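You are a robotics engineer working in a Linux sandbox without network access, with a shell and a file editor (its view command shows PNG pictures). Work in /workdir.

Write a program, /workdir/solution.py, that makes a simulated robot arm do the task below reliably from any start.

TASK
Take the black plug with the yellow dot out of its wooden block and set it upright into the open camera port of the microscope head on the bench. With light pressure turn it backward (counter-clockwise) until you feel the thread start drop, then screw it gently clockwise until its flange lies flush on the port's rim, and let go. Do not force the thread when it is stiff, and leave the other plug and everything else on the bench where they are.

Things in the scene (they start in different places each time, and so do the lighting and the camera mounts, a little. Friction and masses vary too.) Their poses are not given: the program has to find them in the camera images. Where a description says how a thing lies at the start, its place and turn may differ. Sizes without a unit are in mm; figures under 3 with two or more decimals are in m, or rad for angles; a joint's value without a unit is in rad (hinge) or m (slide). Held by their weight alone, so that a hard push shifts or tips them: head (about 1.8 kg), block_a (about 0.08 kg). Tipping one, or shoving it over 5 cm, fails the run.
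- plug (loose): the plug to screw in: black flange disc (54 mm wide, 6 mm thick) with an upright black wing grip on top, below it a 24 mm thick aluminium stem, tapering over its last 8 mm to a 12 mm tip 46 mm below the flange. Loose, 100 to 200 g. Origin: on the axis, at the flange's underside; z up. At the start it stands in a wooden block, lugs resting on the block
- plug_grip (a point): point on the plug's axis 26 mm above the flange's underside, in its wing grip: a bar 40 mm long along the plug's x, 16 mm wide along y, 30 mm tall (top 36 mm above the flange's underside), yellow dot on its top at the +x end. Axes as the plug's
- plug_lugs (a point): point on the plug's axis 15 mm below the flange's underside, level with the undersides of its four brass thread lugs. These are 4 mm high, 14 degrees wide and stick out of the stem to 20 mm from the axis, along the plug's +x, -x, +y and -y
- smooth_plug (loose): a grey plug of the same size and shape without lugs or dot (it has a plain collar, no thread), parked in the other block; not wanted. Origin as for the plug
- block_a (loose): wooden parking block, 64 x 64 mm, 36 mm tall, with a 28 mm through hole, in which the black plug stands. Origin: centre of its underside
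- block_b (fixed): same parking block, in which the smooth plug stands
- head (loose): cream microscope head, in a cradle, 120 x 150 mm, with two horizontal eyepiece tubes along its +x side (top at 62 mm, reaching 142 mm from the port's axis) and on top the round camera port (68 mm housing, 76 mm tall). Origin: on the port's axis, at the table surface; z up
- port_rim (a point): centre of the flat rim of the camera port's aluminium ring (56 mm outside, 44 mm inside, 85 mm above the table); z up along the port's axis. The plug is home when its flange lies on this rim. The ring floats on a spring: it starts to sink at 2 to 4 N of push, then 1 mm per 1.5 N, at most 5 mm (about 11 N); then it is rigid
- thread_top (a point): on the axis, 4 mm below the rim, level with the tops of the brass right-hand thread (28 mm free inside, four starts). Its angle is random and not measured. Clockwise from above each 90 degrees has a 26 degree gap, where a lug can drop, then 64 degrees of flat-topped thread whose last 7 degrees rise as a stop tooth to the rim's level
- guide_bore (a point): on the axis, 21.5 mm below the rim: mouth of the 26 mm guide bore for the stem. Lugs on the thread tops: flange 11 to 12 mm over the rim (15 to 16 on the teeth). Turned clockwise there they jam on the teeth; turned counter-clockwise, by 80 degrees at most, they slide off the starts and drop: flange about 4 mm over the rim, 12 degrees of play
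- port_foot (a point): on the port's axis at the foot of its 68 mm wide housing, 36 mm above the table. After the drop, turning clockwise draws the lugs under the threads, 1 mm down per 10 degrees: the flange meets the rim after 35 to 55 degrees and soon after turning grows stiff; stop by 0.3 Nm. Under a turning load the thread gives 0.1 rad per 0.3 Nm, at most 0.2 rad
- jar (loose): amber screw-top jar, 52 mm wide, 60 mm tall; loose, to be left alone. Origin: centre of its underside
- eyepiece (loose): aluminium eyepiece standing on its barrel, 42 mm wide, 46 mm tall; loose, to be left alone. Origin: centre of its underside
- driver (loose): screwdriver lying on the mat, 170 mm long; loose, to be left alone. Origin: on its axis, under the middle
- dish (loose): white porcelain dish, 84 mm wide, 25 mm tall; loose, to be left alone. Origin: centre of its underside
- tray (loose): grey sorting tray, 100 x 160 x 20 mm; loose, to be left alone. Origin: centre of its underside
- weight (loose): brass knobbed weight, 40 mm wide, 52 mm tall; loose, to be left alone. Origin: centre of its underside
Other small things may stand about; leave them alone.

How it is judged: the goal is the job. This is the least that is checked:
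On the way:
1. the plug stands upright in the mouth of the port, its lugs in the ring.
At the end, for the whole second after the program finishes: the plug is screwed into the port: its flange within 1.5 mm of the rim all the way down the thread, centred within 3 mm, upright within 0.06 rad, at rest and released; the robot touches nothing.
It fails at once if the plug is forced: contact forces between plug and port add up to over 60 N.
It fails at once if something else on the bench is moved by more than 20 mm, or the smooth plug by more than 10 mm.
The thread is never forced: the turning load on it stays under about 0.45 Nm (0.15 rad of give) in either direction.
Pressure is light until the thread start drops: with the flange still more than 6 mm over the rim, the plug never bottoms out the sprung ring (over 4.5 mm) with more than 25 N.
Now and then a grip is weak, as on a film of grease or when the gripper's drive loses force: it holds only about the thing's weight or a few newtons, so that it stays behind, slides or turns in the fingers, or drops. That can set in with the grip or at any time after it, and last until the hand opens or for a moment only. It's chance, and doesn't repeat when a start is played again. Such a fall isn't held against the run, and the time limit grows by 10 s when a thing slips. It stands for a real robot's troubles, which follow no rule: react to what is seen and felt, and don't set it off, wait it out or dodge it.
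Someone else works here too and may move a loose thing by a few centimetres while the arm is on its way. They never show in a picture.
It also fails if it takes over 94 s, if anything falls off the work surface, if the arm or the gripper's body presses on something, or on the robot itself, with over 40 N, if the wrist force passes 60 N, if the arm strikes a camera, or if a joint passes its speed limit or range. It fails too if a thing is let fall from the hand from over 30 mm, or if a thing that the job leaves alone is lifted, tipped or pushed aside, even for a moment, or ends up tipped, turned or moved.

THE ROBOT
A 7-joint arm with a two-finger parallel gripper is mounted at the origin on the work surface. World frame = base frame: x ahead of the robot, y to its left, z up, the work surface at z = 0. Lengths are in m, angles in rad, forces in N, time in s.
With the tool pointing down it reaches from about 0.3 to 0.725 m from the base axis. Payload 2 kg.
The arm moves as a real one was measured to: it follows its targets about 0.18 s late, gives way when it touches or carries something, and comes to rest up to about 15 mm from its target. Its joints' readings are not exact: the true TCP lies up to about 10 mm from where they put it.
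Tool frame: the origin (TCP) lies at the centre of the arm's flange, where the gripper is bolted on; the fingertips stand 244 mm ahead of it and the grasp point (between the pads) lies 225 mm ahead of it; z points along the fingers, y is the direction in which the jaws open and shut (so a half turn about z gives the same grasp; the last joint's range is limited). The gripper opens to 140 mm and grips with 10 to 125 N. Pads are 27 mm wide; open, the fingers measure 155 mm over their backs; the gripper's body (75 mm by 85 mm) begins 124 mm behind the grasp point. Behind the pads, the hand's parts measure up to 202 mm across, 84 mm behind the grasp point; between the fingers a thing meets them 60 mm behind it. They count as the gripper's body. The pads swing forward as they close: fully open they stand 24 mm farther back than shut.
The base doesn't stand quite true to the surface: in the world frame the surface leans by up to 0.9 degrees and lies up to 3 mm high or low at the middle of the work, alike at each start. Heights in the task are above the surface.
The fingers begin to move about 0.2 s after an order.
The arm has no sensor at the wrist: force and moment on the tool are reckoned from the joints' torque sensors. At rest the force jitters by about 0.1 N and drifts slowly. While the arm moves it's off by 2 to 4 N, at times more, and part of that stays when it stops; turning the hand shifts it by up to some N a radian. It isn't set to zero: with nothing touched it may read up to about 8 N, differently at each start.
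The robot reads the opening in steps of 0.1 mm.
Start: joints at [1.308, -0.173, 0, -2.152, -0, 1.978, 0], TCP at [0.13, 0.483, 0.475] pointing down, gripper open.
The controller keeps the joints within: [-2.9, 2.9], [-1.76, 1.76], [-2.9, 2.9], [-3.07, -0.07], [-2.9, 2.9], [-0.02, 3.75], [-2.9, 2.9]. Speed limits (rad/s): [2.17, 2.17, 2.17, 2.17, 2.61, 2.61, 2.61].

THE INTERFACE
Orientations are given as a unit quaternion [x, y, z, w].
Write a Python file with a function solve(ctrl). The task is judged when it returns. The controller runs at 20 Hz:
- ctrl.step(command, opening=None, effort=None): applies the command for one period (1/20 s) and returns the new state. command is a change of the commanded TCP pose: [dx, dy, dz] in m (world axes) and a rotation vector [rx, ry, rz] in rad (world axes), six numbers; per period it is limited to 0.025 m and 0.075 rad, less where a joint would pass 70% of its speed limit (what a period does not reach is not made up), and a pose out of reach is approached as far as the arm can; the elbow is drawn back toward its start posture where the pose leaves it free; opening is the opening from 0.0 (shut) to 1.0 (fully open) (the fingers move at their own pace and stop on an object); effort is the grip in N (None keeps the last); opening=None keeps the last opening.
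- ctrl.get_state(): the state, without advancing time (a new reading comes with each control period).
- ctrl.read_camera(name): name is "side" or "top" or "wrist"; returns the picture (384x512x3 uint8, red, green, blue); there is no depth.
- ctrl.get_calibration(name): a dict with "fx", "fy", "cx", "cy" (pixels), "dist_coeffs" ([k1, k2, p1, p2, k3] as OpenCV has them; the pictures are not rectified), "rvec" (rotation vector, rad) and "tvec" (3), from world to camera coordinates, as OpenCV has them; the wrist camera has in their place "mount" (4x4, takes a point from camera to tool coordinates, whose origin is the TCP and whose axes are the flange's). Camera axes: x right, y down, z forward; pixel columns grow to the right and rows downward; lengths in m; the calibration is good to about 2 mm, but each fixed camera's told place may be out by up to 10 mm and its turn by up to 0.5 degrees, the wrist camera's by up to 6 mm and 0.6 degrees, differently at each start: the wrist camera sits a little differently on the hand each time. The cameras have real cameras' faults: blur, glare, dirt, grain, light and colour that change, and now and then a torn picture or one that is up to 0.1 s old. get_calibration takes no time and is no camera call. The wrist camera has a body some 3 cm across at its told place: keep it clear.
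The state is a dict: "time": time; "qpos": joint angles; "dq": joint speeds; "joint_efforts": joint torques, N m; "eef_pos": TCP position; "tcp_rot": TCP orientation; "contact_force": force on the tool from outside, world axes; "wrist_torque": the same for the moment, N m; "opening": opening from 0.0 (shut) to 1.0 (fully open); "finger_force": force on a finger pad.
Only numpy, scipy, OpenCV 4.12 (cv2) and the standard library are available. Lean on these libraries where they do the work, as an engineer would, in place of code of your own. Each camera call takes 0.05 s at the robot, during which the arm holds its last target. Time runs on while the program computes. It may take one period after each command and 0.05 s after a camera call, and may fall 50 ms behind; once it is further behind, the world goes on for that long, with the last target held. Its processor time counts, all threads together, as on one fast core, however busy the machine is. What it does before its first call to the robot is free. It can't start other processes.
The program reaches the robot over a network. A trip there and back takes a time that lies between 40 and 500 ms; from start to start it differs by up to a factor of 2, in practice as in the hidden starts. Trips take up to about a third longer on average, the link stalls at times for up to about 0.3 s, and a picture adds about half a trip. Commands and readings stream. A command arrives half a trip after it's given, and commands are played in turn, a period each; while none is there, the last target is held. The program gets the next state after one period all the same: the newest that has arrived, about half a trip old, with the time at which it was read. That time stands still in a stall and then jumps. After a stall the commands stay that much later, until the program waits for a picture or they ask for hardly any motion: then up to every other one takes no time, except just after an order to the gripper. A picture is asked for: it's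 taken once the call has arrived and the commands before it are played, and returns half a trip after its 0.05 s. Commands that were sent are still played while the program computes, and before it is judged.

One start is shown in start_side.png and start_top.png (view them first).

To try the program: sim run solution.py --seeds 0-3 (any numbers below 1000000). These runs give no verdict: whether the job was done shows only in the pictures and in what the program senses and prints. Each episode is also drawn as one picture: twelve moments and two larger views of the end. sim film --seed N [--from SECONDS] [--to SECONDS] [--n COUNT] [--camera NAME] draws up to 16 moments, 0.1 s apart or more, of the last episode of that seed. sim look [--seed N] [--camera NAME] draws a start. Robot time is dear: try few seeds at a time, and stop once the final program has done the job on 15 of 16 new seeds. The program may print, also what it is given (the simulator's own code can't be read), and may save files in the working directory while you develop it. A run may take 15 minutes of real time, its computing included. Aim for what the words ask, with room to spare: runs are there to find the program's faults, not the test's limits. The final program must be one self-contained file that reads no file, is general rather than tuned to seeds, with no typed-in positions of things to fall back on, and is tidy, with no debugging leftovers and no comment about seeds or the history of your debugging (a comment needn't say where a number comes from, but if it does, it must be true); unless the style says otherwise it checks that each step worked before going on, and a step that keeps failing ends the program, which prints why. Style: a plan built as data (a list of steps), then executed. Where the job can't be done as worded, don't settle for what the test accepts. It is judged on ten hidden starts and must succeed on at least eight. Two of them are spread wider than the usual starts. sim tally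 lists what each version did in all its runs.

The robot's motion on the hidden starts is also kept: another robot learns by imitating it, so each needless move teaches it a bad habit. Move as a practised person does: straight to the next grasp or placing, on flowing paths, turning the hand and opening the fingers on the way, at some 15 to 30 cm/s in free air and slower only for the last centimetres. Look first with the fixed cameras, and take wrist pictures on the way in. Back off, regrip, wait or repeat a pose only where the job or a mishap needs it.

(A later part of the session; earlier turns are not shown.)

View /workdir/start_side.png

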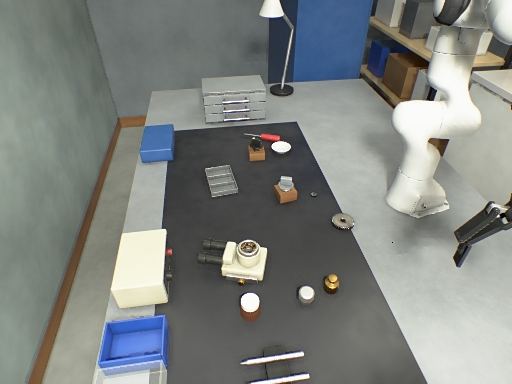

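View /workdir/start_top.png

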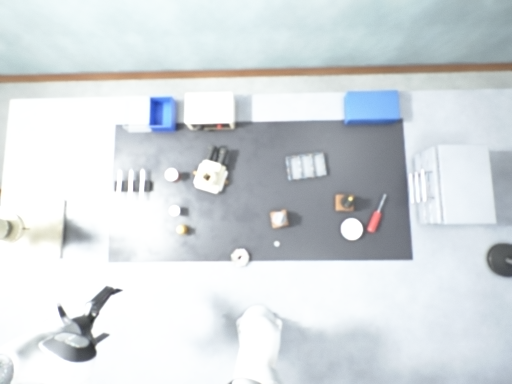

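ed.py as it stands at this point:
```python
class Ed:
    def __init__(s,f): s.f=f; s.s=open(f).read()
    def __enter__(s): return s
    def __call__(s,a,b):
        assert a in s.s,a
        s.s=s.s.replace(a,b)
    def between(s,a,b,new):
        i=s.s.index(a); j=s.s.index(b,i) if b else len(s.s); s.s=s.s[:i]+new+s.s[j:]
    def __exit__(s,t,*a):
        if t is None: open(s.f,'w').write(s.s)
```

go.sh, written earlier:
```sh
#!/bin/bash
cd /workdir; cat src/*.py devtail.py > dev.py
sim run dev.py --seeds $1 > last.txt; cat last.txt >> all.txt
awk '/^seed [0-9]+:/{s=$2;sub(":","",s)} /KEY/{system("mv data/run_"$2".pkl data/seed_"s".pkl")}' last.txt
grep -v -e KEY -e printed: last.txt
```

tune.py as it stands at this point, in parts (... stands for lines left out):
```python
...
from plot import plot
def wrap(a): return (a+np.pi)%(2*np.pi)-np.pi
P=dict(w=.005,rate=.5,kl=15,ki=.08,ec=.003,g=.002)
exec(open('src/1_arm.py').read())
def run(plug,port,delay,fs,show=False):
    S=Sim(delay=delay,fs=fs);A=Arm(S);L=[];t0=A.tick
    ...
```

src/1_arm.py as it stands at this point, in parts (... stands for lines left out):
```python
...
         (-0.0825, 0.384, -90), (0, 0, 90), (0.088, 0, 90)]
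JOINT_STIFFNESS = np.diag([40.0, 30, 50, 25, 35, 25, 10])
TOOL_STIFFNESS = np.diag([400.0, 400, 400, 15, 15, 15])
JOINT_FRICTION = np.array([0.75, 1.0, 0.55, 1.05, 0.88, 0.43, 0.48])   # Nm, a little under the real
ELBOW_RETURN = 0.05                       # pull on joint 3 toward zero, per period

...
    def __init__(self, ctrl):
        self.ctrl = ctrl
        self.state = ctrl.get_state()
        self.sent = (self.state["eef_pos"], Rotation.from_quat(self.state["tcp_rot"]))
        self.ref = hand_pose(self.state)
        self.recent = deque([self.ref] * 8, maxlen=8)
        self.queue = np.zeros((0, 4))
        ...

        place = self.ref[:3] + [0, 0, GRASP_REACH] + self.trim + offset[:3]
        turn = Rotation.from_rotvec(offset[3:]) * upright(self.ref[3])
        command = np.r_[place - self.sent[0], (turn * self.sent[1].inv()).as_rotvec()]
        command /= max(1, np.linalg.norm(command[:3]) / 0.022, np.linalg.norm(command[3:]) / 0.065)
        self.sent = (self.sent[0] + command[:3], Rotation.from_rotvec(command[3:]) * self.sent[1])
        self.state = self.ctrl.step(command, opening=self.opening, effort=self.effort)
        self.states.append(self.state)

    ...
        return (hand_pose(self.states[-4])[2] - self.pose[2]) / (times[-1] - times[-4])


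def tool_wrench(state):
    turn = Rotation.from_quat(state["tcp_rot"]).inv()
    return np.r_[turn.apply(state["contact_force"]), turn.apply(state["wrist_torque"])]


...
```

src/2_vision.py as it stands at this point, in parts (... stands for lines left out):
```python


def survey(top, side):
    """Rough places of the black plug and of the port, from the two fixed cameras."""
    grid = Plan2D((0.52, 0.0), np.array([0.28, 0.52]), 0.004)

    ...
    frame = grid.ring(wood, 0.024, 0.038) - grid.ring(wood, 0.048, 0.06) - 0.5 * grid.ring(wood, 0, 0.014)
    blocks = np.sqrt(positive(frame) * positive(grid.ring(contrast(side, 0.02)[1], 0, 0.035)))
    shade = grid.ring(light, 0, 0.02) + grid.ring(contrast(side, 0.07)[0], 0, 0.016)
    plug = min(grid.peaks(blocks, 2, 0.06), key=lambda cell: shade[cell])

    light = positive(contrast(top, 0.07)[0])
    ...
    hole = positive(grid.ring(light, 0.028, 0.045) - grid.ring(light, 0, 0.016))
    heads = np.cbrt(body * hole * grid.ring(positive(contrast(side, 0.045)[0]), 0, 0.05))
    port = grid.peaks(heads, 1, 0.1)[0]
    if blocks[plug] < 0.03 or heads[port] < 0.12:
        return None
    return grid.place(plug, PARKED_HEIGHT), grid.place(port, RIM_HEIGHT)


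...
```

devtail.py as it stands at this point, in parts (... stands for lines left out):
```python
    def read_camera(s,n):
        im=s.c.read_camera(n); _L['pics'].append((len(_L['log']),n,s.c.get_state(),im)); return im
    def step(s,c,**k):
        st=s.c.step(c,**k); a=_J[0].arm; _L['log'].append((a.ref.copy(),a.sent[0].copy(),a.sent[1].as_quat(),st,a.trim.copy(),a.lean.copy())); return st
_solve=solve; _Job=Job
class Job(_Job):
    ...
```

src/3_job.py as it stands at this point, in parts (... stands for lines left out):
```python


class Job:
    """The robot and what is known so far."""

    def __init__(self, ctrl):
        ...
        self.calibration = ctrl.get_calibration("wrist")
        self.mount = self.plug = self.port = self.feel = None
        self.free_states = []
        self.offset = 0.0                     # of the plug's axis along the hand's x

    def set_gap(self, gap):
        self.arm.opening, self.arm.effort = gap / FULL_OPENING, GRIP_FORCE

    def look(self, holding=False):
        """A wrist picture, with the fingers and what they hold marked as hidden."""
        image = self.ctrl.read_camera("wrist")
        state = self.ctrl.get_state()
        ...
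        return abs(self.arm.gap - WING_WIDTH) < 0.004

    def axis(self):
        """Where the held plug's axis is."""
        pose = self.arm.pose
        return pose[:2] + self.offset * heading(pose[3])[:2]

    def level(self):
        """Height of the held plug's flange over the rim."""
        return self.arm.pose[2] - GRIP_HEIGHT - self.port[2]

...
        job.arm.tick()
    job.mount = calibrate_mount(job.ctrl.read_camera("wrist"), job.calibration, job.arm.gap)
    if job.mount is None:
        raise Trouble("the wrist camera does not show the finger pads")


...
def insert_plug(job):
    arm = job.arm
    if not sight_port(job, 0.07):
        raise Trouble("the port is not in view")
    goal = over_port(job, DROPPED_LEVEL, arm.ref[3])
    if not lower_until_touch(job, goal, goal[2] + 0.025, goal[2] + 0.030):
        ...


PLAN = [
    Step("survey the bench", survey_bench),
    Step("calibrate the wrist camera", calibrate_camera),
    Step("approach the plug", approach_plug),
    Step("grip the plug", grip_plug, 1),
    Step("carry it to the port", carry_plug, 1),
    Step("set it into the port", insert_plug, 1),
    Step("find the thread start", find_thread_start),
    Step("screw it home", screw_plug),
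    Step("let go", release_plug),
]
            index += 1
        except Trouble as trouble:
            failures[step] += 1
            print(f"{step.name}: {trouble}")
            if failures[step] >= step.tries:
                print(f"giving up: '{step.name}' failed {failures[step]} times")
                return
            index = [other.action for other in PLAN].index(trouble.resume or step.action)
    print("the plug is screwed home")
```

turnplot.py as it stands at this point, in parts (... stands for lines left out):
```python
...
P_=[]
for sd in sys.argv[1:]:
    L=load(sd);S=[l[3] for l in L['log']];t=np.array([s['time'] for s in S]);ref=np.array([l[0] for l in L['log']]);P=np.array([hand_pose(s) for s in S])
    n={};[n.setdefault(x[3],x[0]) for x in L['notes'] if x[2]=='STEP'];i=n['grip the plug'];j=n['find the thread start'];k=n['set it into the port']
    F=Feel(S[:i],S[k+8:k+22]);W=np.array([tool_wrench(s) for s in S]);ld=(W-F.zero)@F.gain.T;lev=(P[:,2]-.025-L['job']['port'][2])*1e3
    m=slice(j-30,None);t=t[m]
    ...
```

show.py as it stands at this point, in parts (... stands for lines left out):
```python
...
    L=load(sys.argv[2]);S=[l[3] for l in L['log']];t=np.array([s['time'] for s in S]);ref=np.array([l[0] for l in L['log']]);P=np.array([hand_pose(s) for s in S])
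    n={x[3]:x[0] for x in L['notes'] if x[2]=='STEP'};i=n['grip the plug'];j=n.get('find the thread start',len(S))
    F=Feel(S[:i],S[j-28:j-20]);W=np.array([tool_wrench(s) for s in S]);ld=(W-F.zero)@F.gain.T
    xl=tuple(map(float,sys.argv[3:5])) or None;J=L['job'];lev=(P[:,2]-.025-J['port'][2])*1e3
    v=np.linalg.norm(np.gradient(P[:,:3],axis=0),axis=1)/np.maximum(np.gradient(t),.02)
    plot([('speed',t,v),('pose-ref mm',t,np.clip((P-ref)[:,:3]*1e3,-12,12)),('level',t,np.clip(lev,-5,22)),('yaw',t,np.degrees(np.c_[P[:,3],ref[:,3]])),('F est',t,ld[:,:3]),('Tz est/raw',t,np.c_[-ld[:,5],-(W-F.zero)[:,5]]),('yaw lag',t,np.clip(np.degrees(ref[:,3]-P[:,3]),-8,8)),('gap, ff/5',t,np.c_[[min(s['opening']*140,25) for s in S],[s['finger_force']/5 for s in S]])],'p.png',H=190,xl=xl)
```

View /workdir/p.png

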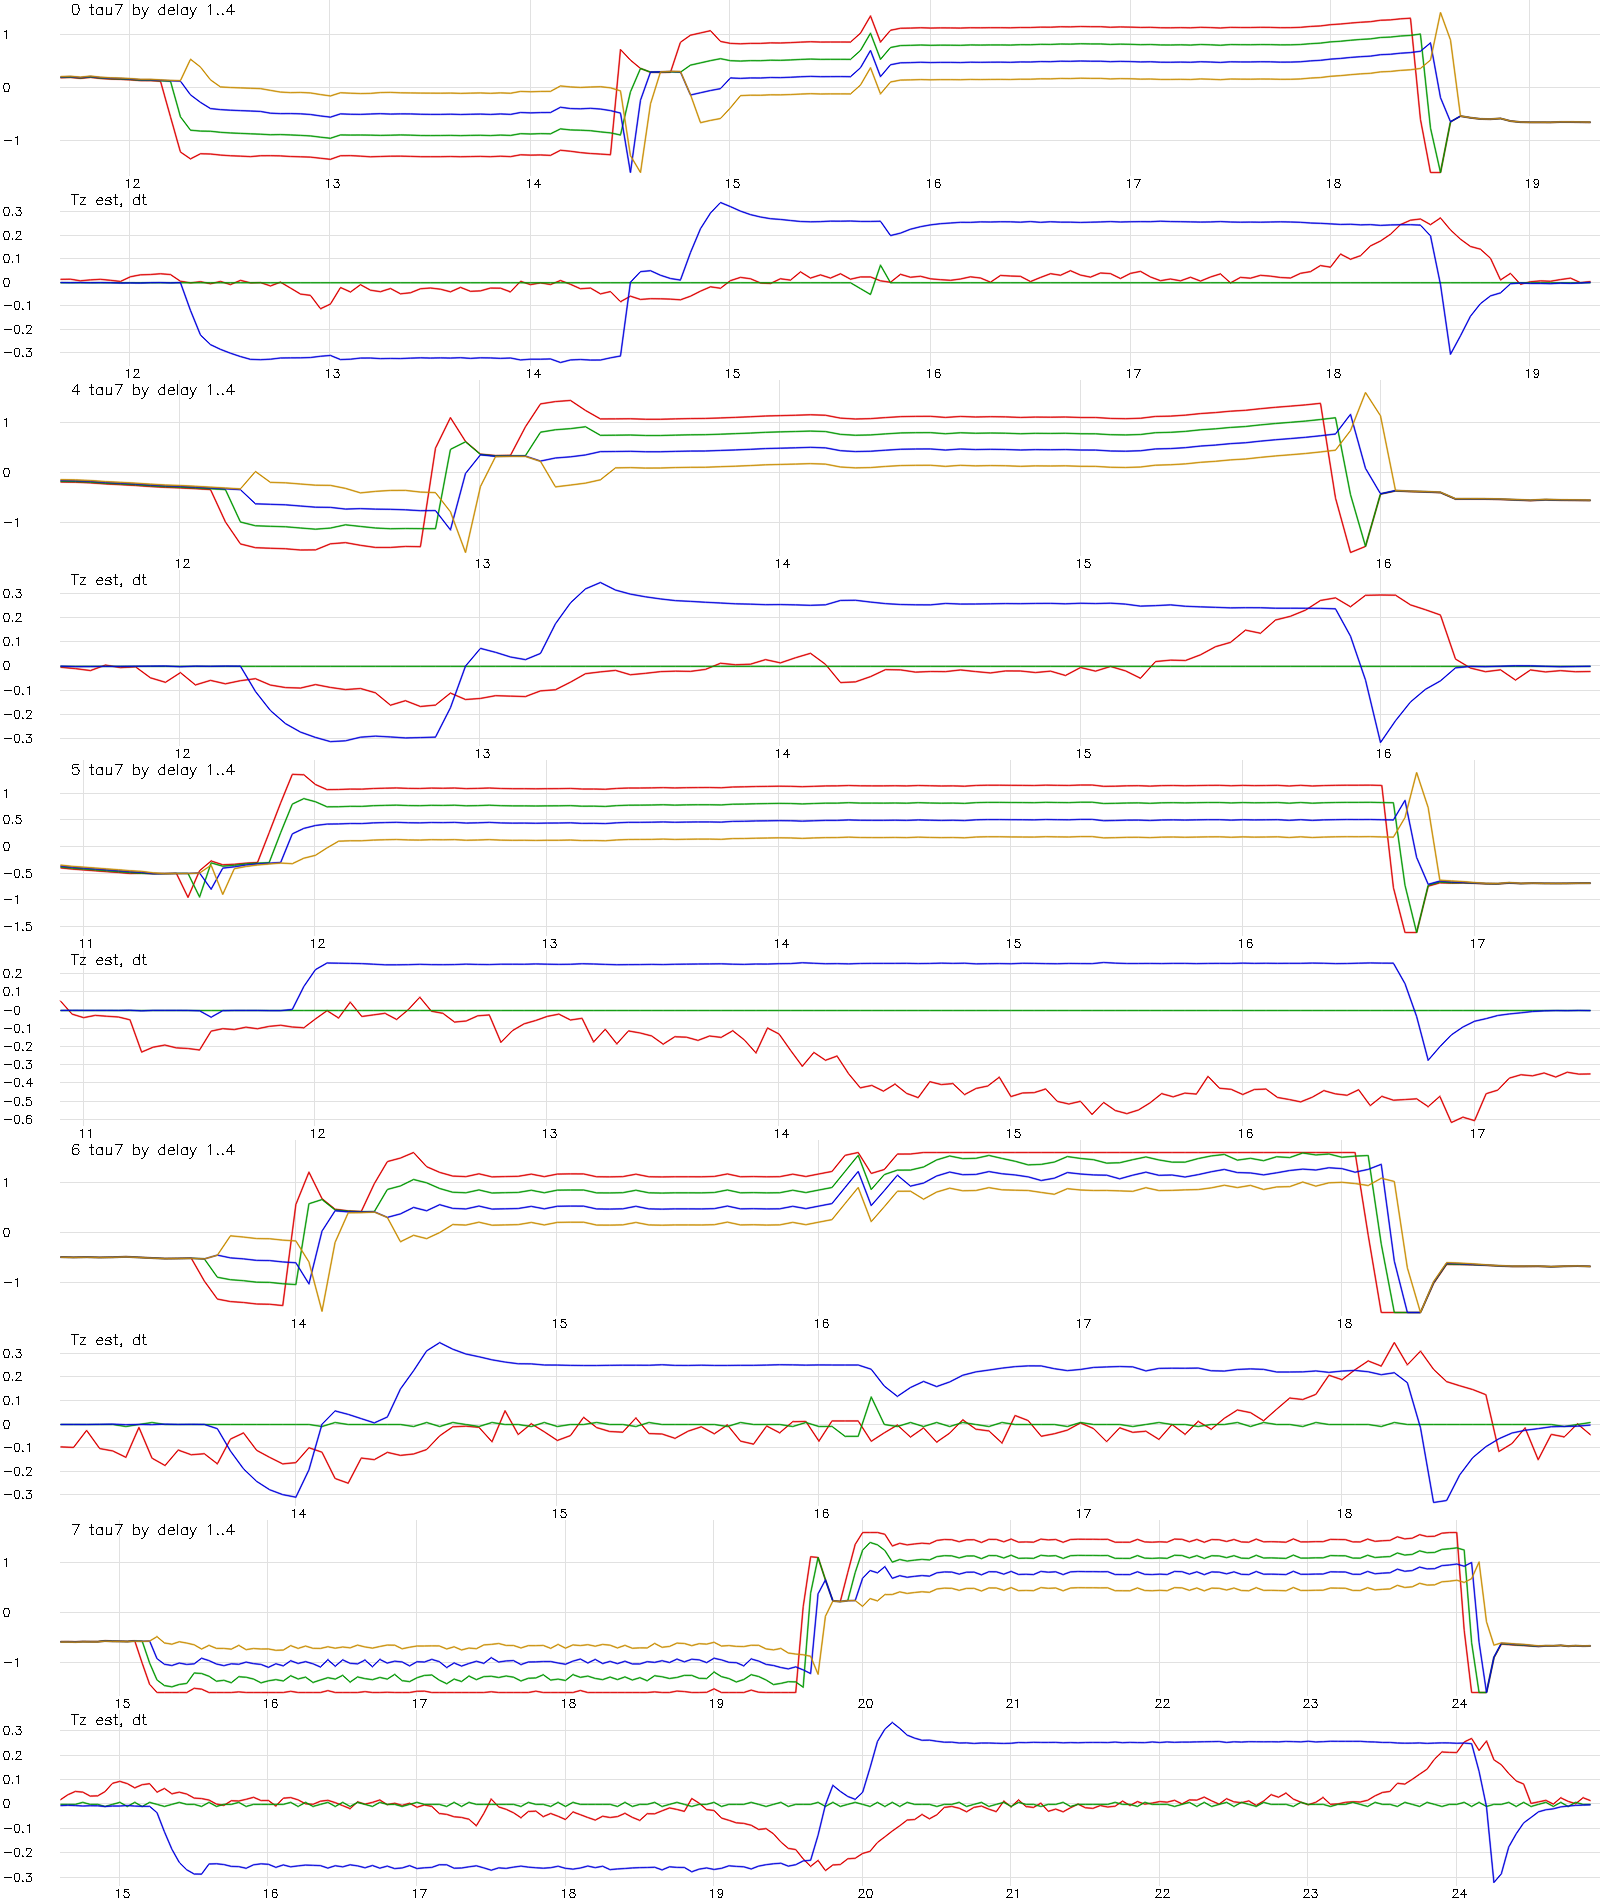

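```bash
cd /workdir; sim tally | tail -4; python3 - <<'E'
from ed import Ed
with Ed('src/1_arm.py') as r:
    r("JOINT_FRICTION =","JOINT_DAMPING = np.diag([4.0, 6, 5, 5, 3, 2, 1])\nTOOL_DAMPING = np.diag([37.0, 37, 37, 2, 2, 2])\nJOINT_FRICTION =")
    r('''        self.sent = (self.state["eef_pos"], Rotation.from_quat(self.state["tcp_rot"]))
''','''        self.targets = deque([(self.state["eef_pos"], Rotation.from_quat(self.state["tcp_rot"]))], maxlen=14)
''')
    r.between("        command = np.r_[place - self.sent[0]","        self.state = self.ctrl.step",'''        last_place, last_turn = self.targets[-1]
        command = np.r_[place - last_place, (turn * last_turn.inv()).as_rotvec()]
        command /= max(1, np.linalg.norm(command[:3]) / 0.022, np.linalg.norm(command[3:]) / 0.065)
        self.targets.append((last_place + command[:3], Rotation.from_rotvec(command[3:]) * last_turn))
''')
    r.between("\n\ndef tool_wrench",None,'''
    def link_stalled(self):
        return self.states[-1]["time"] == self.states[-2]["time"]

    def twist_loads(self):
        """The load against the turning hand, from how far the last joint trails its target.

        This is far steadier than the reckoned wrist moment. Which of the latest targets the arm
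        was following at the last reading is not known, so there is one value for each of them.
        """
        state = self.state
        jac = jacobian(state["qpos"])
        spring = (JOINT_STIFFNESS + jac.T @ TOOL_STIFFNESS @ jac)[6] @ np.linalg.pinv(jac)
        drag = (JOINT_DAMPING + jac.T @ TOOL_DAMPING @ jac)[6] @ state["dq"]
        places, turns = zip(*list(self.targets)[:-2])
        trailing = np.c_[np.array(places) - state["eef_pos"],
                         (Rotation.concatenate(turns) * Rotation.from_quat(state["tcp_rot"]).inv()).as_rotvec()]
        return np.sign(state["dq"][6]) * (trailing @ spring - drag) - JOINT_FRICTION[6]
''')
with Ed('src/2_vision.py') as r:
    r('"""Rough places of the black plug and of the port, from the two fixed cameras."""','"""Rough places of the two plugs, the darker first, and of the port, from the fixed cameras."""')
    r("plug = min(grid.peaks(blocks, 2, 0.06), key=lambda cell: shade[cell])","plugs = sorted(grid.peaks(blocks, 2, 0.06), key=lambda cell: shade[cell])")
    r("blocks[plug] < 0.03","blocks[plugs[0]] < 0.03")
    r("return grid.place(plug, PARKED_HEIGHT), grid","return [grid.place(cell, PARKED_HEIGHT) for cell in plugs], grid")
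with Ed('devtail.py') as r:
    r("a.sent[0].copy(),a.sent[1].as_quat()","a.targets[-1][0].copy(),a.targets[-1][1].as_quat()")
    r("a.lean.copy()))","a.lean.copy(),getattr(_J[0],'twist',0)))")
E
cat > src/3_job.py <<'E'


# ---------------------------------------------------------------- the job

LOOK_GAP, STRADDLE_GAP = 0.084, 0.036
GRIP_FORCE = 60.0
GRIP_HEIGHT = FLANGE_THICKNESS + FINGERTIPS - GRASP_REACH   # grasp point with the fingertips on the flange
HOVER_HEIGHT = 0.09                       # grasp point over a standing plug's flange, for a picture
CARRY_LEVEL = 0.085                       # flange over the rim while carrying
CRUISE, CREEP = 0.26, 0.025               # m/s
PICTURE_AGE = 0.09                        # s by which a picture is older than the state read after it
LIGHT_PUSH = 2.0                          # N, on top of the friction feed-forward
TWIST_LIMIT = 0.23                        # Nm


class Trouble(Exception):
    """A step did not work. `remedy` names an entry of REMEDIES; without one the step is repeated."""

    def __init__(self, why, remedy=None):
        super().__init__(why)
        self.remedy = remedy


class Job:
    """The robot and what is known so far."""

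    def __init__(self, ctrl):
        self.ctrl, self.arm = ctrl, Arm(ctrl)
        self.calibration = ctrl.get_calibration("wrist")
        self.mount = None
        self.plug = self.other_plug = None    # (x, y, z, yaw) where they stand
        self.port = None                      # centre of the rim
        self.offset = 0.0                     # of the held plug's axis along the hand's x
        self.held_gap = WING_WIDTH
        self.screwed = 0.0                    # clockwise turn since the drop
        self.drop_level = None
        self.twist = 0.0

    def set_gap(self, gap):
        self.arm.opening, self.arm.effort = gap / FULL_OPENING, GRIP_FORCE

    def look(self, holding=False):
        """A wrist picture, with the fingers and what they hold marked as hidden."""
        image = self.ctrl.read_camera("wrist")
        state = self.ctrl.get_state()
        moved = PICTURE_AGE * jacobian(state["qpos"]) @ state["dq"]
        turn = Rotation.from_rotvec(-moved[3:]) * Rotation.from_quat(state["tcp_rot"])
        tool = rigid(turn.as_rotvec(), state["eef_pos"] - moved[:3])
        view = View(image, self.calibration, tool @ self.mount)
        gap = state["opening"] * FULL_OPENING
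        tip = fingertip_reach(gap)
        pad, knuckle = (0.0145, (-0.001, 0.009), (0, 0.07)), (0.012, (0, 0.045), (0.06, 0.12))
        parts = [[(x, side * (gap / 2 + y), tip - z) for x in (-half, half) for y in ys for z in zs]
                 for side in (-1, 1) for half, ys, zs in (pad, knuckle)]
        if holding:
            flange = (FLANGE_RADIUS + 0.002) * heading(np.linspace(0, 2 * np.pi, 24))
            parts.append(flange + [self.offset, 0, tip + FLANGE_THICKNESS / 2])
        for part in parts:
            view.hide(np.array(part) @ tool[:3, :3].T + tool[:3, 3])
        return view

    def hand_is_empty(self):
        return self.arm.gap < WING_WIDTH / 2

    def axis(self):
        """Where the held plug's axis is."""
        pose = self.arm.pose
        return pose[:2] + self.offset * heading(pose[3])[:2]

    def level(self):
        """Height of the held plug's flange over the rim."""
        return self.arm.pose[2] - GRIP_HEIGHT - self.port[2]

    def over_port(self, level, yaw):
        """The hand's pose that holds the plug on the port's axis."""
        return np.r_[self.port + (level + GRIP_HEIGHT) * UP - self.offset * heading(yaw), yaw]


# ---- motions shared by the steps

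SIDEWAYS, VERTICAL = np.array([1, 1, 0, 1]), np.array([0, 0, 1, 0])


def travel_time(shift, ramp):
    return max(np.linalg.norm(shift[:3]) / CRUISE, abs(shift[3]) / 0.9, ramp / 2) + ramp


def steer(arm, goal):
    """Go to a nearby goal, bending the move under way if there is one."""
    shift = goal - arm.goal
    seconds = max(len(arm.queue) * PERIOD - 0.3, 0.4 + np.linalg.norm(shift[:3]) / 0.12, 0.3 + abs(shift[3]) / 1.0)
    arm.add(shift, seconds, ramp=seconds / 2)


def rise_to(arm, height):
    """Leave any contact straight upward."""
    arm.halt()
    arm.ref, arm.free, arm.push = arm.pose, True, 0.0
    if height > arm.ref[2]:
        steer(arm, np.r_[arm.ref[:2], height, arm.ref[3]])


def lower_until(job, goal, slow_from, touched):
    """Come down onto `goal`, creeping from the height `slow_from`; True once something bears the hand."""
    arm = job.arm
    shift = (goal - arm.goal) * SIDEWAYS
    sideways = 0.4 + max(np.linalg.norm(shift[:2]) / 0.09, abs(shift[3]) / 0.7)
    arm.add(shift, sideways, ramp=sideways / 2)
    height = max(arm.goal[2] - slow_from, 0)
    delay, seconds = max(sideways - 0.6, 0), 0.5 + height / 0.1
    arm.add(-max(height - CREEP * (seconds - 0.15), 0) * VERTICAL, seconds, delay, ramp=seconds / 2)
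    arm.add(-CREEP * (seconds + 3) * VERTICAL, seconds + 3.3, delay, ramp=0.3)
    unloaded = np.mean([state["contact_force"][2] for state in arm.states[-6:]])
    while len(arm.queue) and arm.ref[2] > goal[2] - 0.03:
        arm.tick()
        arm.free = arm.pose[2] > slow_from
        speed = arm.sinking_speed()
        stopped = speed is not None and speed < 0.4 * CREEP and arm.ref[2] < arm.pose[2] - 0.007
        pressed = np.mean([state["contact_force"][2] for state in arm.states[-2:]]) - unloaded > 11
        if touched() or pressed or (stopped and arm.pose[2] < arm.states_height(-12) - 0.001):
            arm.halt()
            arm.free, arm.ref = False, np.r_[arm.ref[:2], arm.pose[2], arm.ref[3]]
            return True
    arm.halt()
    return False


def take_wing(job, plug):
    """Straddle a standing plug's wing down to its flange and close; returns the flange's height."""
    arm = job.arm
    job.set_gap(STRADDLE_GAP)
    goal = plug + GRIP_HEIGHT * VERTICAL
    if not lower_until(job, goal, goal[2] + 0.010, lambda: arm.state["finger_force"] > 0.5 and arm.gap > 0.03):
        return None
    NOTE("touch", (arm.pose - goal) * 1e3)
    if arm.pose[2] > goal[2] + 0.018:
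        return None
    arm.add(0.002 * VERTICAL, 0.15)
    for gap in np.maximum(STRADDLE_GAP - 0.004 * np.arange(30), 0):
        job.set_gap(gap)
        arm.tick()
        steady = abs(arm.states[-3]["opening"] * FULL_OPENING - arm.gap) < 0.0003 and not arm.link_stalled()
        if steady and arm.gap < WING_WIDTH + 0.008:
            break
    job.offset = (plug[:2] - arm.pose[:2]) @ heading(arm.pose[3])[:2]
    job.held_gap = arm.gap
    NOTE("grip", (arm.pose - goal) * 1e3, job.offset, arm.gap, arm.state["finger_force"])
    firm = abs(arm.gap - WING_WIDTH) < 0.004 and arm.state["finger_force"] > GRIP_FORCE / 2
    return arm.pose[2] - GRIP_HEIGHT if firm else None


def yield_to_port(job, turn=0.0):
    """One period of turning the plug about its axis, giving way to the port in all other directions."""
    arm = job.arm
    yaw = arm.ref[3] + turn
    place = job.axis() - job.offset * heading(yaw)[:2]
    arm.tick(np.r_[0.1 * (place - arm.ref[:2]), min(arm.pose[2] - arm.ref[2], 0), turn])


def turn_plug(job, speed, most):
    """Turn the plug at speed(turned) rad/s, at most by `most`; yields (turned, load) at each new reading."""
    arm = job.arm
    arm.push, job.twist = LIGHT_PUSH, 0.0
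    start = arm.pose[3]
    for _ in range(round(20 / PERIOD)):
        turned = abs(arm.pose[3] - start)
        rate = speed(turned)
        if turned > most:
            return
        yield_to_port(job, 0.0 if arm.link_stalled() else rate * PERIOD)
        if arm.link_stalled():
            continue
        pried = arm.gap - job.held_gap
        if pried > 0.001 or job.hand_is_empty() or arm.state["finger_force"] < GRIP_FORCE / 4:
            job.plug = np.r_[job.axis(), job.port[2] + job.level(), arm.pose[3] - np.sign(rate) * max(pried, 0) / PAD_WIDTH]
            raise Trouble("the plug slips in the fingers", "grip again")
        if -arm.state["dq"][6] / rate > 0.5:
            change = arm.twist_loads() - job.twist
            job.twist += np.clip(change[np.argmin(abs(change - 0.02))], -0.04, 0.05)
        yield turned, job.twist


def stop_turning(job, unwind):
    """Call off the turn still under way, and turn back by `unwind` to relax the thread."""
    yield_to_port(job, job.arm.pose[3] + unwind - job.arm.ref[3])


# ---- the steps

def survey_bench(job):
    job.set_gap(LOOK_GAP)
    job.arm.tick()
    found = survey(*(View(job.ctrl.read_camera(name), job.ctrl.get_calibration(name)) for name in ("top", "side")))
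    if found is None:
        raise Trouble("the fixed cameras do not show the plugs and the port")
    job.plug, job.other_plug = (np.r_[place, 0.0] for place in found[0])
    job.port = found[1]
    NOTE("survey", job.plug, job.port)


def calibrate_camera(job):
    for _ in range(30):
        if abs(job.arm.gap - LOOK_GAP) < 0.0005:
            break
        job.arm.tick()
    job.mount = calibrate_mount(job.ctrl.read_camera("wrist"), job.calibration, job.arm.gap)
    if job.mount is None:
        raise Trouble("the wrist camera does not show the finger pads")


def sight_plug(job, within, trust=1.0):
    seen = find_plug(job.look(), job.plug[:3], within)
    if seen is not None:
        job.plug = np.r_[job.plug[:3] + trust * (seen[:3] - job.plug[:3]),
                         job.plug[3] + wrap(seen[3] - job.plug[3], np.pi)]
    return seen is not None


def approach_plug(job):
    arm = job.arm
    shift = job.plug + HOVER_HEIGHT * VERTICAL - arm.goal
    seconds = travel_time(shift, 0.9)
    arm.add(shift * [0, 1, 0, 0], seconds, ramp=0.9)
    arm.add(shift * [1, 0, 0, 1], 0.75 * seconds, ramp=0.9)   # reaching out early keeps the plug in view
    arm.add(shift * VERTICAL, 0.5 * seconds + 0.5, 0.5 * seconds, ramp=0.7)
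    arm.play(until=1.3)
    if sight_plug(job, 0.09, trust=0.7):                      # a picture at speed is unsure in time
        steer(arm, job.plug + HOVER_HEIGHT * VERTICAL)
    arm.play(until=0.1)


def grip_plug(job):
    if not (sight_plug(job, 0.07) or sight_plug(job, 0.1)):
        job.plug, job.other_plug = job.other_plug, job.plug
        raise Trouble("no black plug with a yellow dot stands here", "fetch again")
    flange = take_wing(job, job.plug)
    if flange is None:
        raise Trouble("the fingers have no firm hold on the wing", "fetch again")
    job.port[2] = flange - PARKED_HEIGHT + RIM_HEIGHT


def port_viewpoint(job, yaw):
    """Just short of the port, where neither the plug nor the fingers hide it."""
    back = job.arm.ref[:2] - job.port[:2]
    bearing = np.clip(wrap(np.arctan2(back[1], back[0]) - yaw), -1.3, 1.3)
    return job.over_port(CARRY_LEVEL, yaw) + np.r_[0.048 * heading(yaw + bearing), 0]


def carry_plug(job):
    arm = job.arm
    arm.ref, arm.free = arm.pose, True
    shift = port_viewpoint(job, np.clip(arm.ref[3], -0.9, 0.9)) - arm.ref
    arm.add(shift * VERTICAL, 1.4, ramp=0.7)
    arm.add(shift * SIDEWAYS, travel_time(shift * SIDEWAYS, 0.8), 0.75, ramp=0.8)
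    while len(arm.queue) and not job.hand_is_empty():
        arm.tick()
    if job.hand_is_empty():
        raise Trouble("the plug has slipped out of the fingers", "fetch again")
    arm.wait(0.1)


def insert_plug(job):
    arm = job.arm
    seen = find_port(job.look(holding=True), job.port, 0.08)
    if seen is None:
        raise Trouble("the port is not in view", "look again")
    job.port = seen
    goal = job.over_port(0.004, arm.ref[3])
    touched = lower_until(job, goal, goal[2] + 0.025, job.hand_is_empty)
    NOTE("seated", (arm.pose - goal) * 1e3, job.level())
    job.plug = np.r_[job.port + 0.008 * UP, arm.pose[3]]
    if job.hand_is_empty():
        raise Trouble("the plug has slipped out of the fingers", "grip again")
    if not touched or job.level() > 0.039:
        raise Trouble("the stem did not enter the port", "look again")
    if job.level() > 0.019:
        raise Trouble("the plug has slid down in the fingers", "grip again")


def find_thread_start(job):
    levels, loads = [], []
    for turned, load in turn_plug(job, lambda turned: np.radians(22 if job.level() > 0.005 else 15), np.radians(110)):
        levels.append(job.level())
        loads.append(load)
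        low = levels[-1] < 0.0065
        dropped = low and max(levels[-10:]) - levels[-1] > 0.0028
        at_tooth = load > TWIST_LIMIT or low and load > max(min(loads[-12:]), 0) + 0.12
        if dropped or at_tooth:
            break
    else:
        stop_turning(job, 0)
        raise Trouble("the lugs did not drop")
    NOTE("drop", np.degrees(turned), job.level(), load, dropped, at_tooth)
    stop_turning(job, -load / 3)
    for _ in range(5):
        yield_to_port(job)
    job.screwed, job.drop_level = 0.0, job.level()


def screw_plug(job):
    before, loads = job.screwed, []

    def speed(turned):
        return -np.radians(np.interp(np.degrees(before + turned), (30, 42), (20, 11)))

    for turned, load in turn_plug(job, speed, np.radians(78) - before):
        job.screwed = before + turned
        loads.append(load)
        if load > TWIST_LIMIT or job.screwed > np.radians(35) and load > max(min(loads[-25:]), 0) + 0.14:
            break
    stiff = job.screwed < np.radians(76)
    stop_turning(job, job.twist / 3)
    sunk = job.drop_level - job.level()
    NOTE("tight", np.degrees(job.screwed), job.level(), sunk, job.twist)
    if not (stiff and job.screwed > np.radians(33) and sunk > 0.002 and job.level() < 0.006):
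        raise Trouble("the thread has not drawn the flange down to the rim", "start the thread again")


def release_plug(job):
    arm = job.arm
    arm.push = 0.0
    job.set_gap(0.05)
    for _ in range(30):
        arm.tick()
        if arm.gap > WING_WIDTH + 0.004:
            break
    else:
        raise Trouble("the fingers did not open")
    rise_to(arm, arm.pose[2] + 0.07)
    arm.play()


def back_off(job):
    """Let go and rise clear of the wing."""
    job.set_gap(STRADDLE_GAP)
    job.arm.halt()
    job.arm.wait(0.3)
    rise_to(job.arm, job.plug[2] + HOVER_HEIGHT)
    job.arm.play(until=0.3)
    job.set_gap(LOOK_GAP)


def shift_viewpoint(job):
    """Lift the plug clear and move to where the port lies in front of it in the picture."""
    arm = job.arm
    yaw = arm.ref[3]
    rise_to(arm, job.over_port(CARRY_LEVEL, yaw)[2])
    arm.play(until=0.3)
    steer(arm, job.over_port(CARRY_LEVEL + 0.01, yaw) + np.r_[0.065 * heading(yaw), 0])
    arm.play()
    arm.wait(0.2)


def regrip_in_port(job):
    """Open the hand over the plug standing in the port and take its wing afresh."""
    arm = job.arm
    job.set_gap(STRADDLE_GAP)
    arm.wait(0.35)
    rise_to(arm, job.plug[2] + GRIP_HEIGHT + 0.008)
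    arm.play()
    if take_wing(job, job.plug) is None:
        raise Trouble("the fingers have no firm hold on the wing")


# ---------------------------------------------------------------- the plan

@dataclass(frozen=True)
class Step:
    name: str
    action: Callable
    tries: int = 4


PLAN = [
    Step("survey the bench", survey_bench),
    Step("calibrate the wrist camera", calibrate_camera),
    Step("approach the plug", approach_plug),
    Step("grip the plug", grip_plug),
    Step("carry it to the port", carry_plug),
    Step("set it into the port", insert_plug),
    Step("find the thread start", find_thread_start),
    Step("screw it home", screw_plug),
    Step("let go", release_plug),
]

# What to do after a mishap, and where the plan goes on (None: with the step that failed).
REMEDIES = {
    "fetch again": ([Step("back off", back_off)], "approach the plug"),
    "look again": ([Step("move to a better view", shift_viewpoint)], None),
    "grip again": ([Step("grip it again in the port", regrip_in_port)], None),
    "start the thread again": ([], "find the thread start"),
}


def solve(ctrl):
    job, todo, failures = Job(ctrl), list(PLAN), Counter()
    while todo:
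        step = todo[0]
        NOTE("STEP", step.name)
        try:
            step.action(job)
            todo.pop(0)
        except Trouble as trouble:
            failures[step] += 1
            print(f"{step.name}: {trouble}")
            if failures[step] >= step.tries:
                print(f"giving up: '{step.name}' failed {failures[step]} times")
                return
            extra, resume = REMEDIES.get(trouble.remedy, ([], None))
            todo = extra + (PLAN[[other.name for other in PLAN].index(resume):] if resume else todo)
    print("the plug is screwed home")
E
python3 - <<'E'
from ed import Ed
with Ed('src/3_job.py') as r:
    r('''        if touched() or pressed or (stopped and arm.pose[2] < arm.states_height(-12) - 0.001):''','''        if touched() or pressed or (stopped and arm.pose[2] < top - 0.003):''')
    r("    unloaded = np.mean","    top = arm.pose[2]\n    unloaded = np.mean")
    r('''    if job.hand_is_empty():
        raise Trouble("the plug has slipped out of the fingers", "grip again")''','''    if job.hand_is_empty():
        raise Trouble("the plug has slipped out of the fingers", "grip it in the port")''')
    r('''slid down in the fingers", "grip again")''','''slid down in the fingers", "grip it in the port")''')
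    r('''    "start the thread again"''' + ":",'''    "grip it in the port": ([Step("grip it again in the port", regrip_in_port)], "find the thread start"),
    "start the thread again":''')
with Ed('show.py') as r:
    r.between("    n={x[3]",None,'''    xl=tuple(map(float,sys.argv[3:5])) or None;J=L['job'];lev=(P[:,2]-.025-J['port'][2])*1e3
    v=np.linalg.norm(np.gradient(P[:,:3],axis=0),axis=1)/np.maximum(np.gradient(t),.02)
    plot([('speed',t,v),('pose-ref mm',t,np.clip((P-ref)[:,:3]*1e3,-12,12)),('z',t,P[:,2]),('level',t,np.clip(lev,-5,22)),('yaw',t,np.degrees(np.c_[P[:,3],ref[:,3]])),('F',t,[s['contact_force'] for s in S]),('twist',t,[l[6] for l in L['log']]),('gap, ff/5',t,np.c_[[min(s['opening']*140,25) for s in S],[s['finger_force']/5 for s in S]])],'p.png',H=170,xl=xl)
''')
E
cat > turnplot.py <<'E'
from show import *
def wr(s):
    r=Rotation.from_quat(s["tcp_rot"]).inv();return np.r_[r.apply(s["contact_force"]),r.apply(s["wrist_torque"])]
def ft(S,i,z):
    W=np.array([wr(s) for s in S]);f,m=np.hsplit(W[:i]-W[:i].mean(0),2)
    lev=np.linalg.lstsq(np.cross(np.eye(3),f[:,None]).transpose(0,2,1).reshape(-1,3),m.ravel(),rcond=None)[0]
    st=np.vstack([np.eye(3),np.cross(lev,np.eye(3)).T]);E=4*st@st.T+np.diag(np.r_[[.1]*3,.03,.03,.015]**2);A=np.eye(6);A[3:,:3]=np.cross([0,0,.274],np.eye(3)).T
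    Pr=np.diag(np.array([1.5,1.5,3,.06,.06,.5])**2);return (W-W[z].mean(0))@(Pr@A.T@np.linalg.inv(A@Pr@A.T+E)).T,lev
if __name__=='__main__':
  rows=[]
  for sd in sys.argv[1:]:
    L=load(sd);S=[l[3] for l in L['log']];t=np.array([s['time'] for s in S]);P=np.array([hand_pose(s) for s in S])
    n={};[n.setdefault(x[3],x[0]) for x in L['notes'] if x[2]=='STEP']
    if 'find the thread start' not in n: continue
    i=n['grip the plug'];j=n['find the thread start'];k=n['set it into the port']
    ld,lv=ft(S,i,slice(k+8,k+22));lev=(P[:,2]-.025-L['job']['port'][2])*1e3;m=slice(j-15,-12);tw=np.array([l[6] for l in L['log']])
    plot([(f'{sd} level, yaw/5, Fz',t[m],np.c_[np.clip(lev,-5,17),np.degrees(P[:,3]-P[j,3])/5,-ld[:,2]][m]),('twist, FT, dt lever=%.2f'%np.hypot(*lv[:2]),t[m],np.c_[tw*np.where(np.arange(len(t))<n.get('screw it home',1e9),-1,1),-ld[:,5],np.diff(t,prepend=0)-.05][m])],'p.png',H=150,W=900);rows.append(cv2.imread('p.png'))
  cv2.imwrite('p.png',mont(rows,2))
E
./go.sh 4-5 | grep -v STEP; python3 turnplot.py 4 5; cp p.png p2.png; python3 show.py p 4
```

View /workdir/p2.png

View /workdir/p.png

```text
version 5, dev.py: 1 runs, on seeds 0; peak wrist force 7 N, highest fall 0 mm, largest shift of a thing to be left alone 0 mm
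version 6, dev.py: 1 runs, on seeds 0; peak wrist force 7 N, highest fall 0 mm, largest shift of a thing to be left alone 0 mm
version 7, dev.py: 4 runs, on seeds 4-7; peak wrist force 8 N, highest fall 0 mm, largest shift of a thing to be left alone 1 mm
The program as it stands hasn't run.
seed 4: stopped at 15.87 s: the program stopped with an error, or used up its computing time (15.87 s)
  peaks (forces smoothed over 0.04 s; joint_speed as a share of its limit): {'wrist_N': 6.66, 'joint_speed': 0.52}
    Traceback (most recent call last):
    numpy._core._exceptions._UFuncOutputCastingError: Cannot cast ufunc 'multiply' output from dtype('float64') to dtype('bool') with casting rule 'same_kind'
    
    During handling of the above exception, another exception occurred:
    
    Traceback (most recent call last):
      File "/workdir/dev.py", line 902, in solve
        try: _solve(_C(ctrl))
             ~~~~~~^^^^^^^^^^
      File "/workdir/dev.py", line 867, in solve
        step.action(job)
        ~~~~~~~~~~~^^^^^
      File "/workdir/dev.py", line 758, in find_thread_start
        NOTE("drop", np.degrees(turned), job.level(), load, dropped, at_tooth)
        ~~~~^^^^^^^^^^^^^^^^^^^^^^^^^^^^^^^^^^^^^^^^^^^^^^^^^^^^^^^^^^^^^^^^^^
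      File "/workdir/dev.py", line 884, in NOTE
        _L['notes'].append((len(_L['log']),t)+a); print('%.2f'%t,*[np.round(x,4) if not isinstance(x,str) else x for x in a])
                                                                   ~~~~~~~~^^^^^
    numpy._core._exceptions._UFuncOutputCastingError: Cannot cast ufunc 'multiply' output from dtype('float64') to dtype('bool') with casting rule 'same_kind'
    0.02 survey [ 0.492 -0.02   0.051  0.   ] [0.576 0.112 0.085]
        {'x': [0.0019, 0.0001, -0.0027, -0.0003, 0.0003, -0.0008], 'on': 0.9844}
        {'x': [0.5102, -0.0311, 0.0261, 0.9665], 'dot': 0.4882, 'dist': 0.0129, 'on': 0.7833}
        {'x': [0.5056, -0.0289, 0.0264, 0.9179], 'dot': 0.6638, 'dist': 0.0108, 'on': 0.65}
    5.35 touch [ 1.5844  0.0512 61.6353 27.1902]
    grip the plug: the fingers have no firm hold on the wing
        {'x': [0.5055, -0.0286, 0.0267, 0.9179], 'dot': 0.6799, 'dist': 0.0108, 'on': 0.6167}
        {'x': [0.5054, -0.0287, 0.0264, 0.9137], 'dot': 0.6443, 'dist': 0.0112, 'on': 0.6333}
    9.72 touch [-0.3448  0.0803  0.7818 -5.1631]
    10.47 grip [-0.6634  0.4525  1.7611 -5.3634] 0.0001 0.0137 59.8922
        {'x': [0.5869, 0.1086, 0.022], 'score': [0.1269, 0.005], 'on': 0.5833}
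    15.24 seated [-1.5307  1.5906  6.5383  0.1123] 0.0105
seed 5: stopped at 12.28 s: the program stopped with an error, or used up its computing time (12.28 s)
  peaks (forces smoothed over 0.04 s; joint_speed as a share of its limit): {'wrist_N': 6.18, 'joint_speed': 0.37}
    Traceback (most recent call last):
    numpy._core._exceptions._UFuncOutputCastingError: Cannot cast ufunc 'multiply' output from dtype('float64') to dtype('bool') with casting rule 'same_kind'
    
    During handling of the above exception, another exception occurred:
    
    Traceback (most recent call last):
      File "/workdir/dev.py", line 902, in solve
        try: _solve(_C(ctrl))
             ~~~~~~^^^^^^^^^^
      File "/workdir/dev.py", line 867, in solve
        step.action(job)
        ~~~~~~~~~~~^^^^^
      File "/workdir/dev.py", line 758, in find_thread_start
        NOTE("drop", np.degrees(turned), job.level(), load, dropped, at_tooth)
        ~~~~^^^^^^^^^^^^^^^^^^^^^^^^^^^^^^^^^^^^^^^^^^^^^^^^^^^^^^^^^^^^^^^^^^
      File "/workdir/dev.py", line 884, in NOTE
        _L['notes'].append((len(_L['log']),t)+a); print('%.2f'%t,*[np.round(x,4) if not isinstance(x,str) else x for x in a])
                                                                   ~~~~~~~~^^^^^
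    numpy._core._exceptions._UFuncOutputCastingError: Cannot cast ufunc 'multiply' output from dtype('float64') to dtype('bool') with casting rule 'same_kind'
    0.02 survey [ 0.464 -0.012  0.051  0.   ] [0.628 0.14  0.085]
        {'x': [0.0045, 0.0015, -0.0015, -0.0015, 0.0007, -0.0029], 'on': 1.0}
        {'x': [0.4762, -0.0233, 0.027, -0.0435], 'dot': 0.9771, 'dist': 0.0117, 'on': 0.6333}
        {'x': [0.4724, -0.0214, 0.0265, -0.0666], 'dot': 0.9695, 'dist': 0.0114, 'on': 0.7833}
    6.29 touch [ 0.2801 -0.1198  0.7372 -4.8416]
    7.04 grip [ 1.3805 -0.6179  1.4358 -6.7344] -0.0014 0.0138 59.7525
        {'x': [0.6345, 0.1321, 0.0224], 'score': [0.1439, 0.0099], 'on': 0.5667}
    11.80 seated [-0.5697  2.3791 10.5566 -1.0145] 0.0146
seed 4 drawn, picture: /workdir/pics/film_19_4.png
seed 5 drawn, picture: /workdir/pics/film_19_5.png
2 run
```

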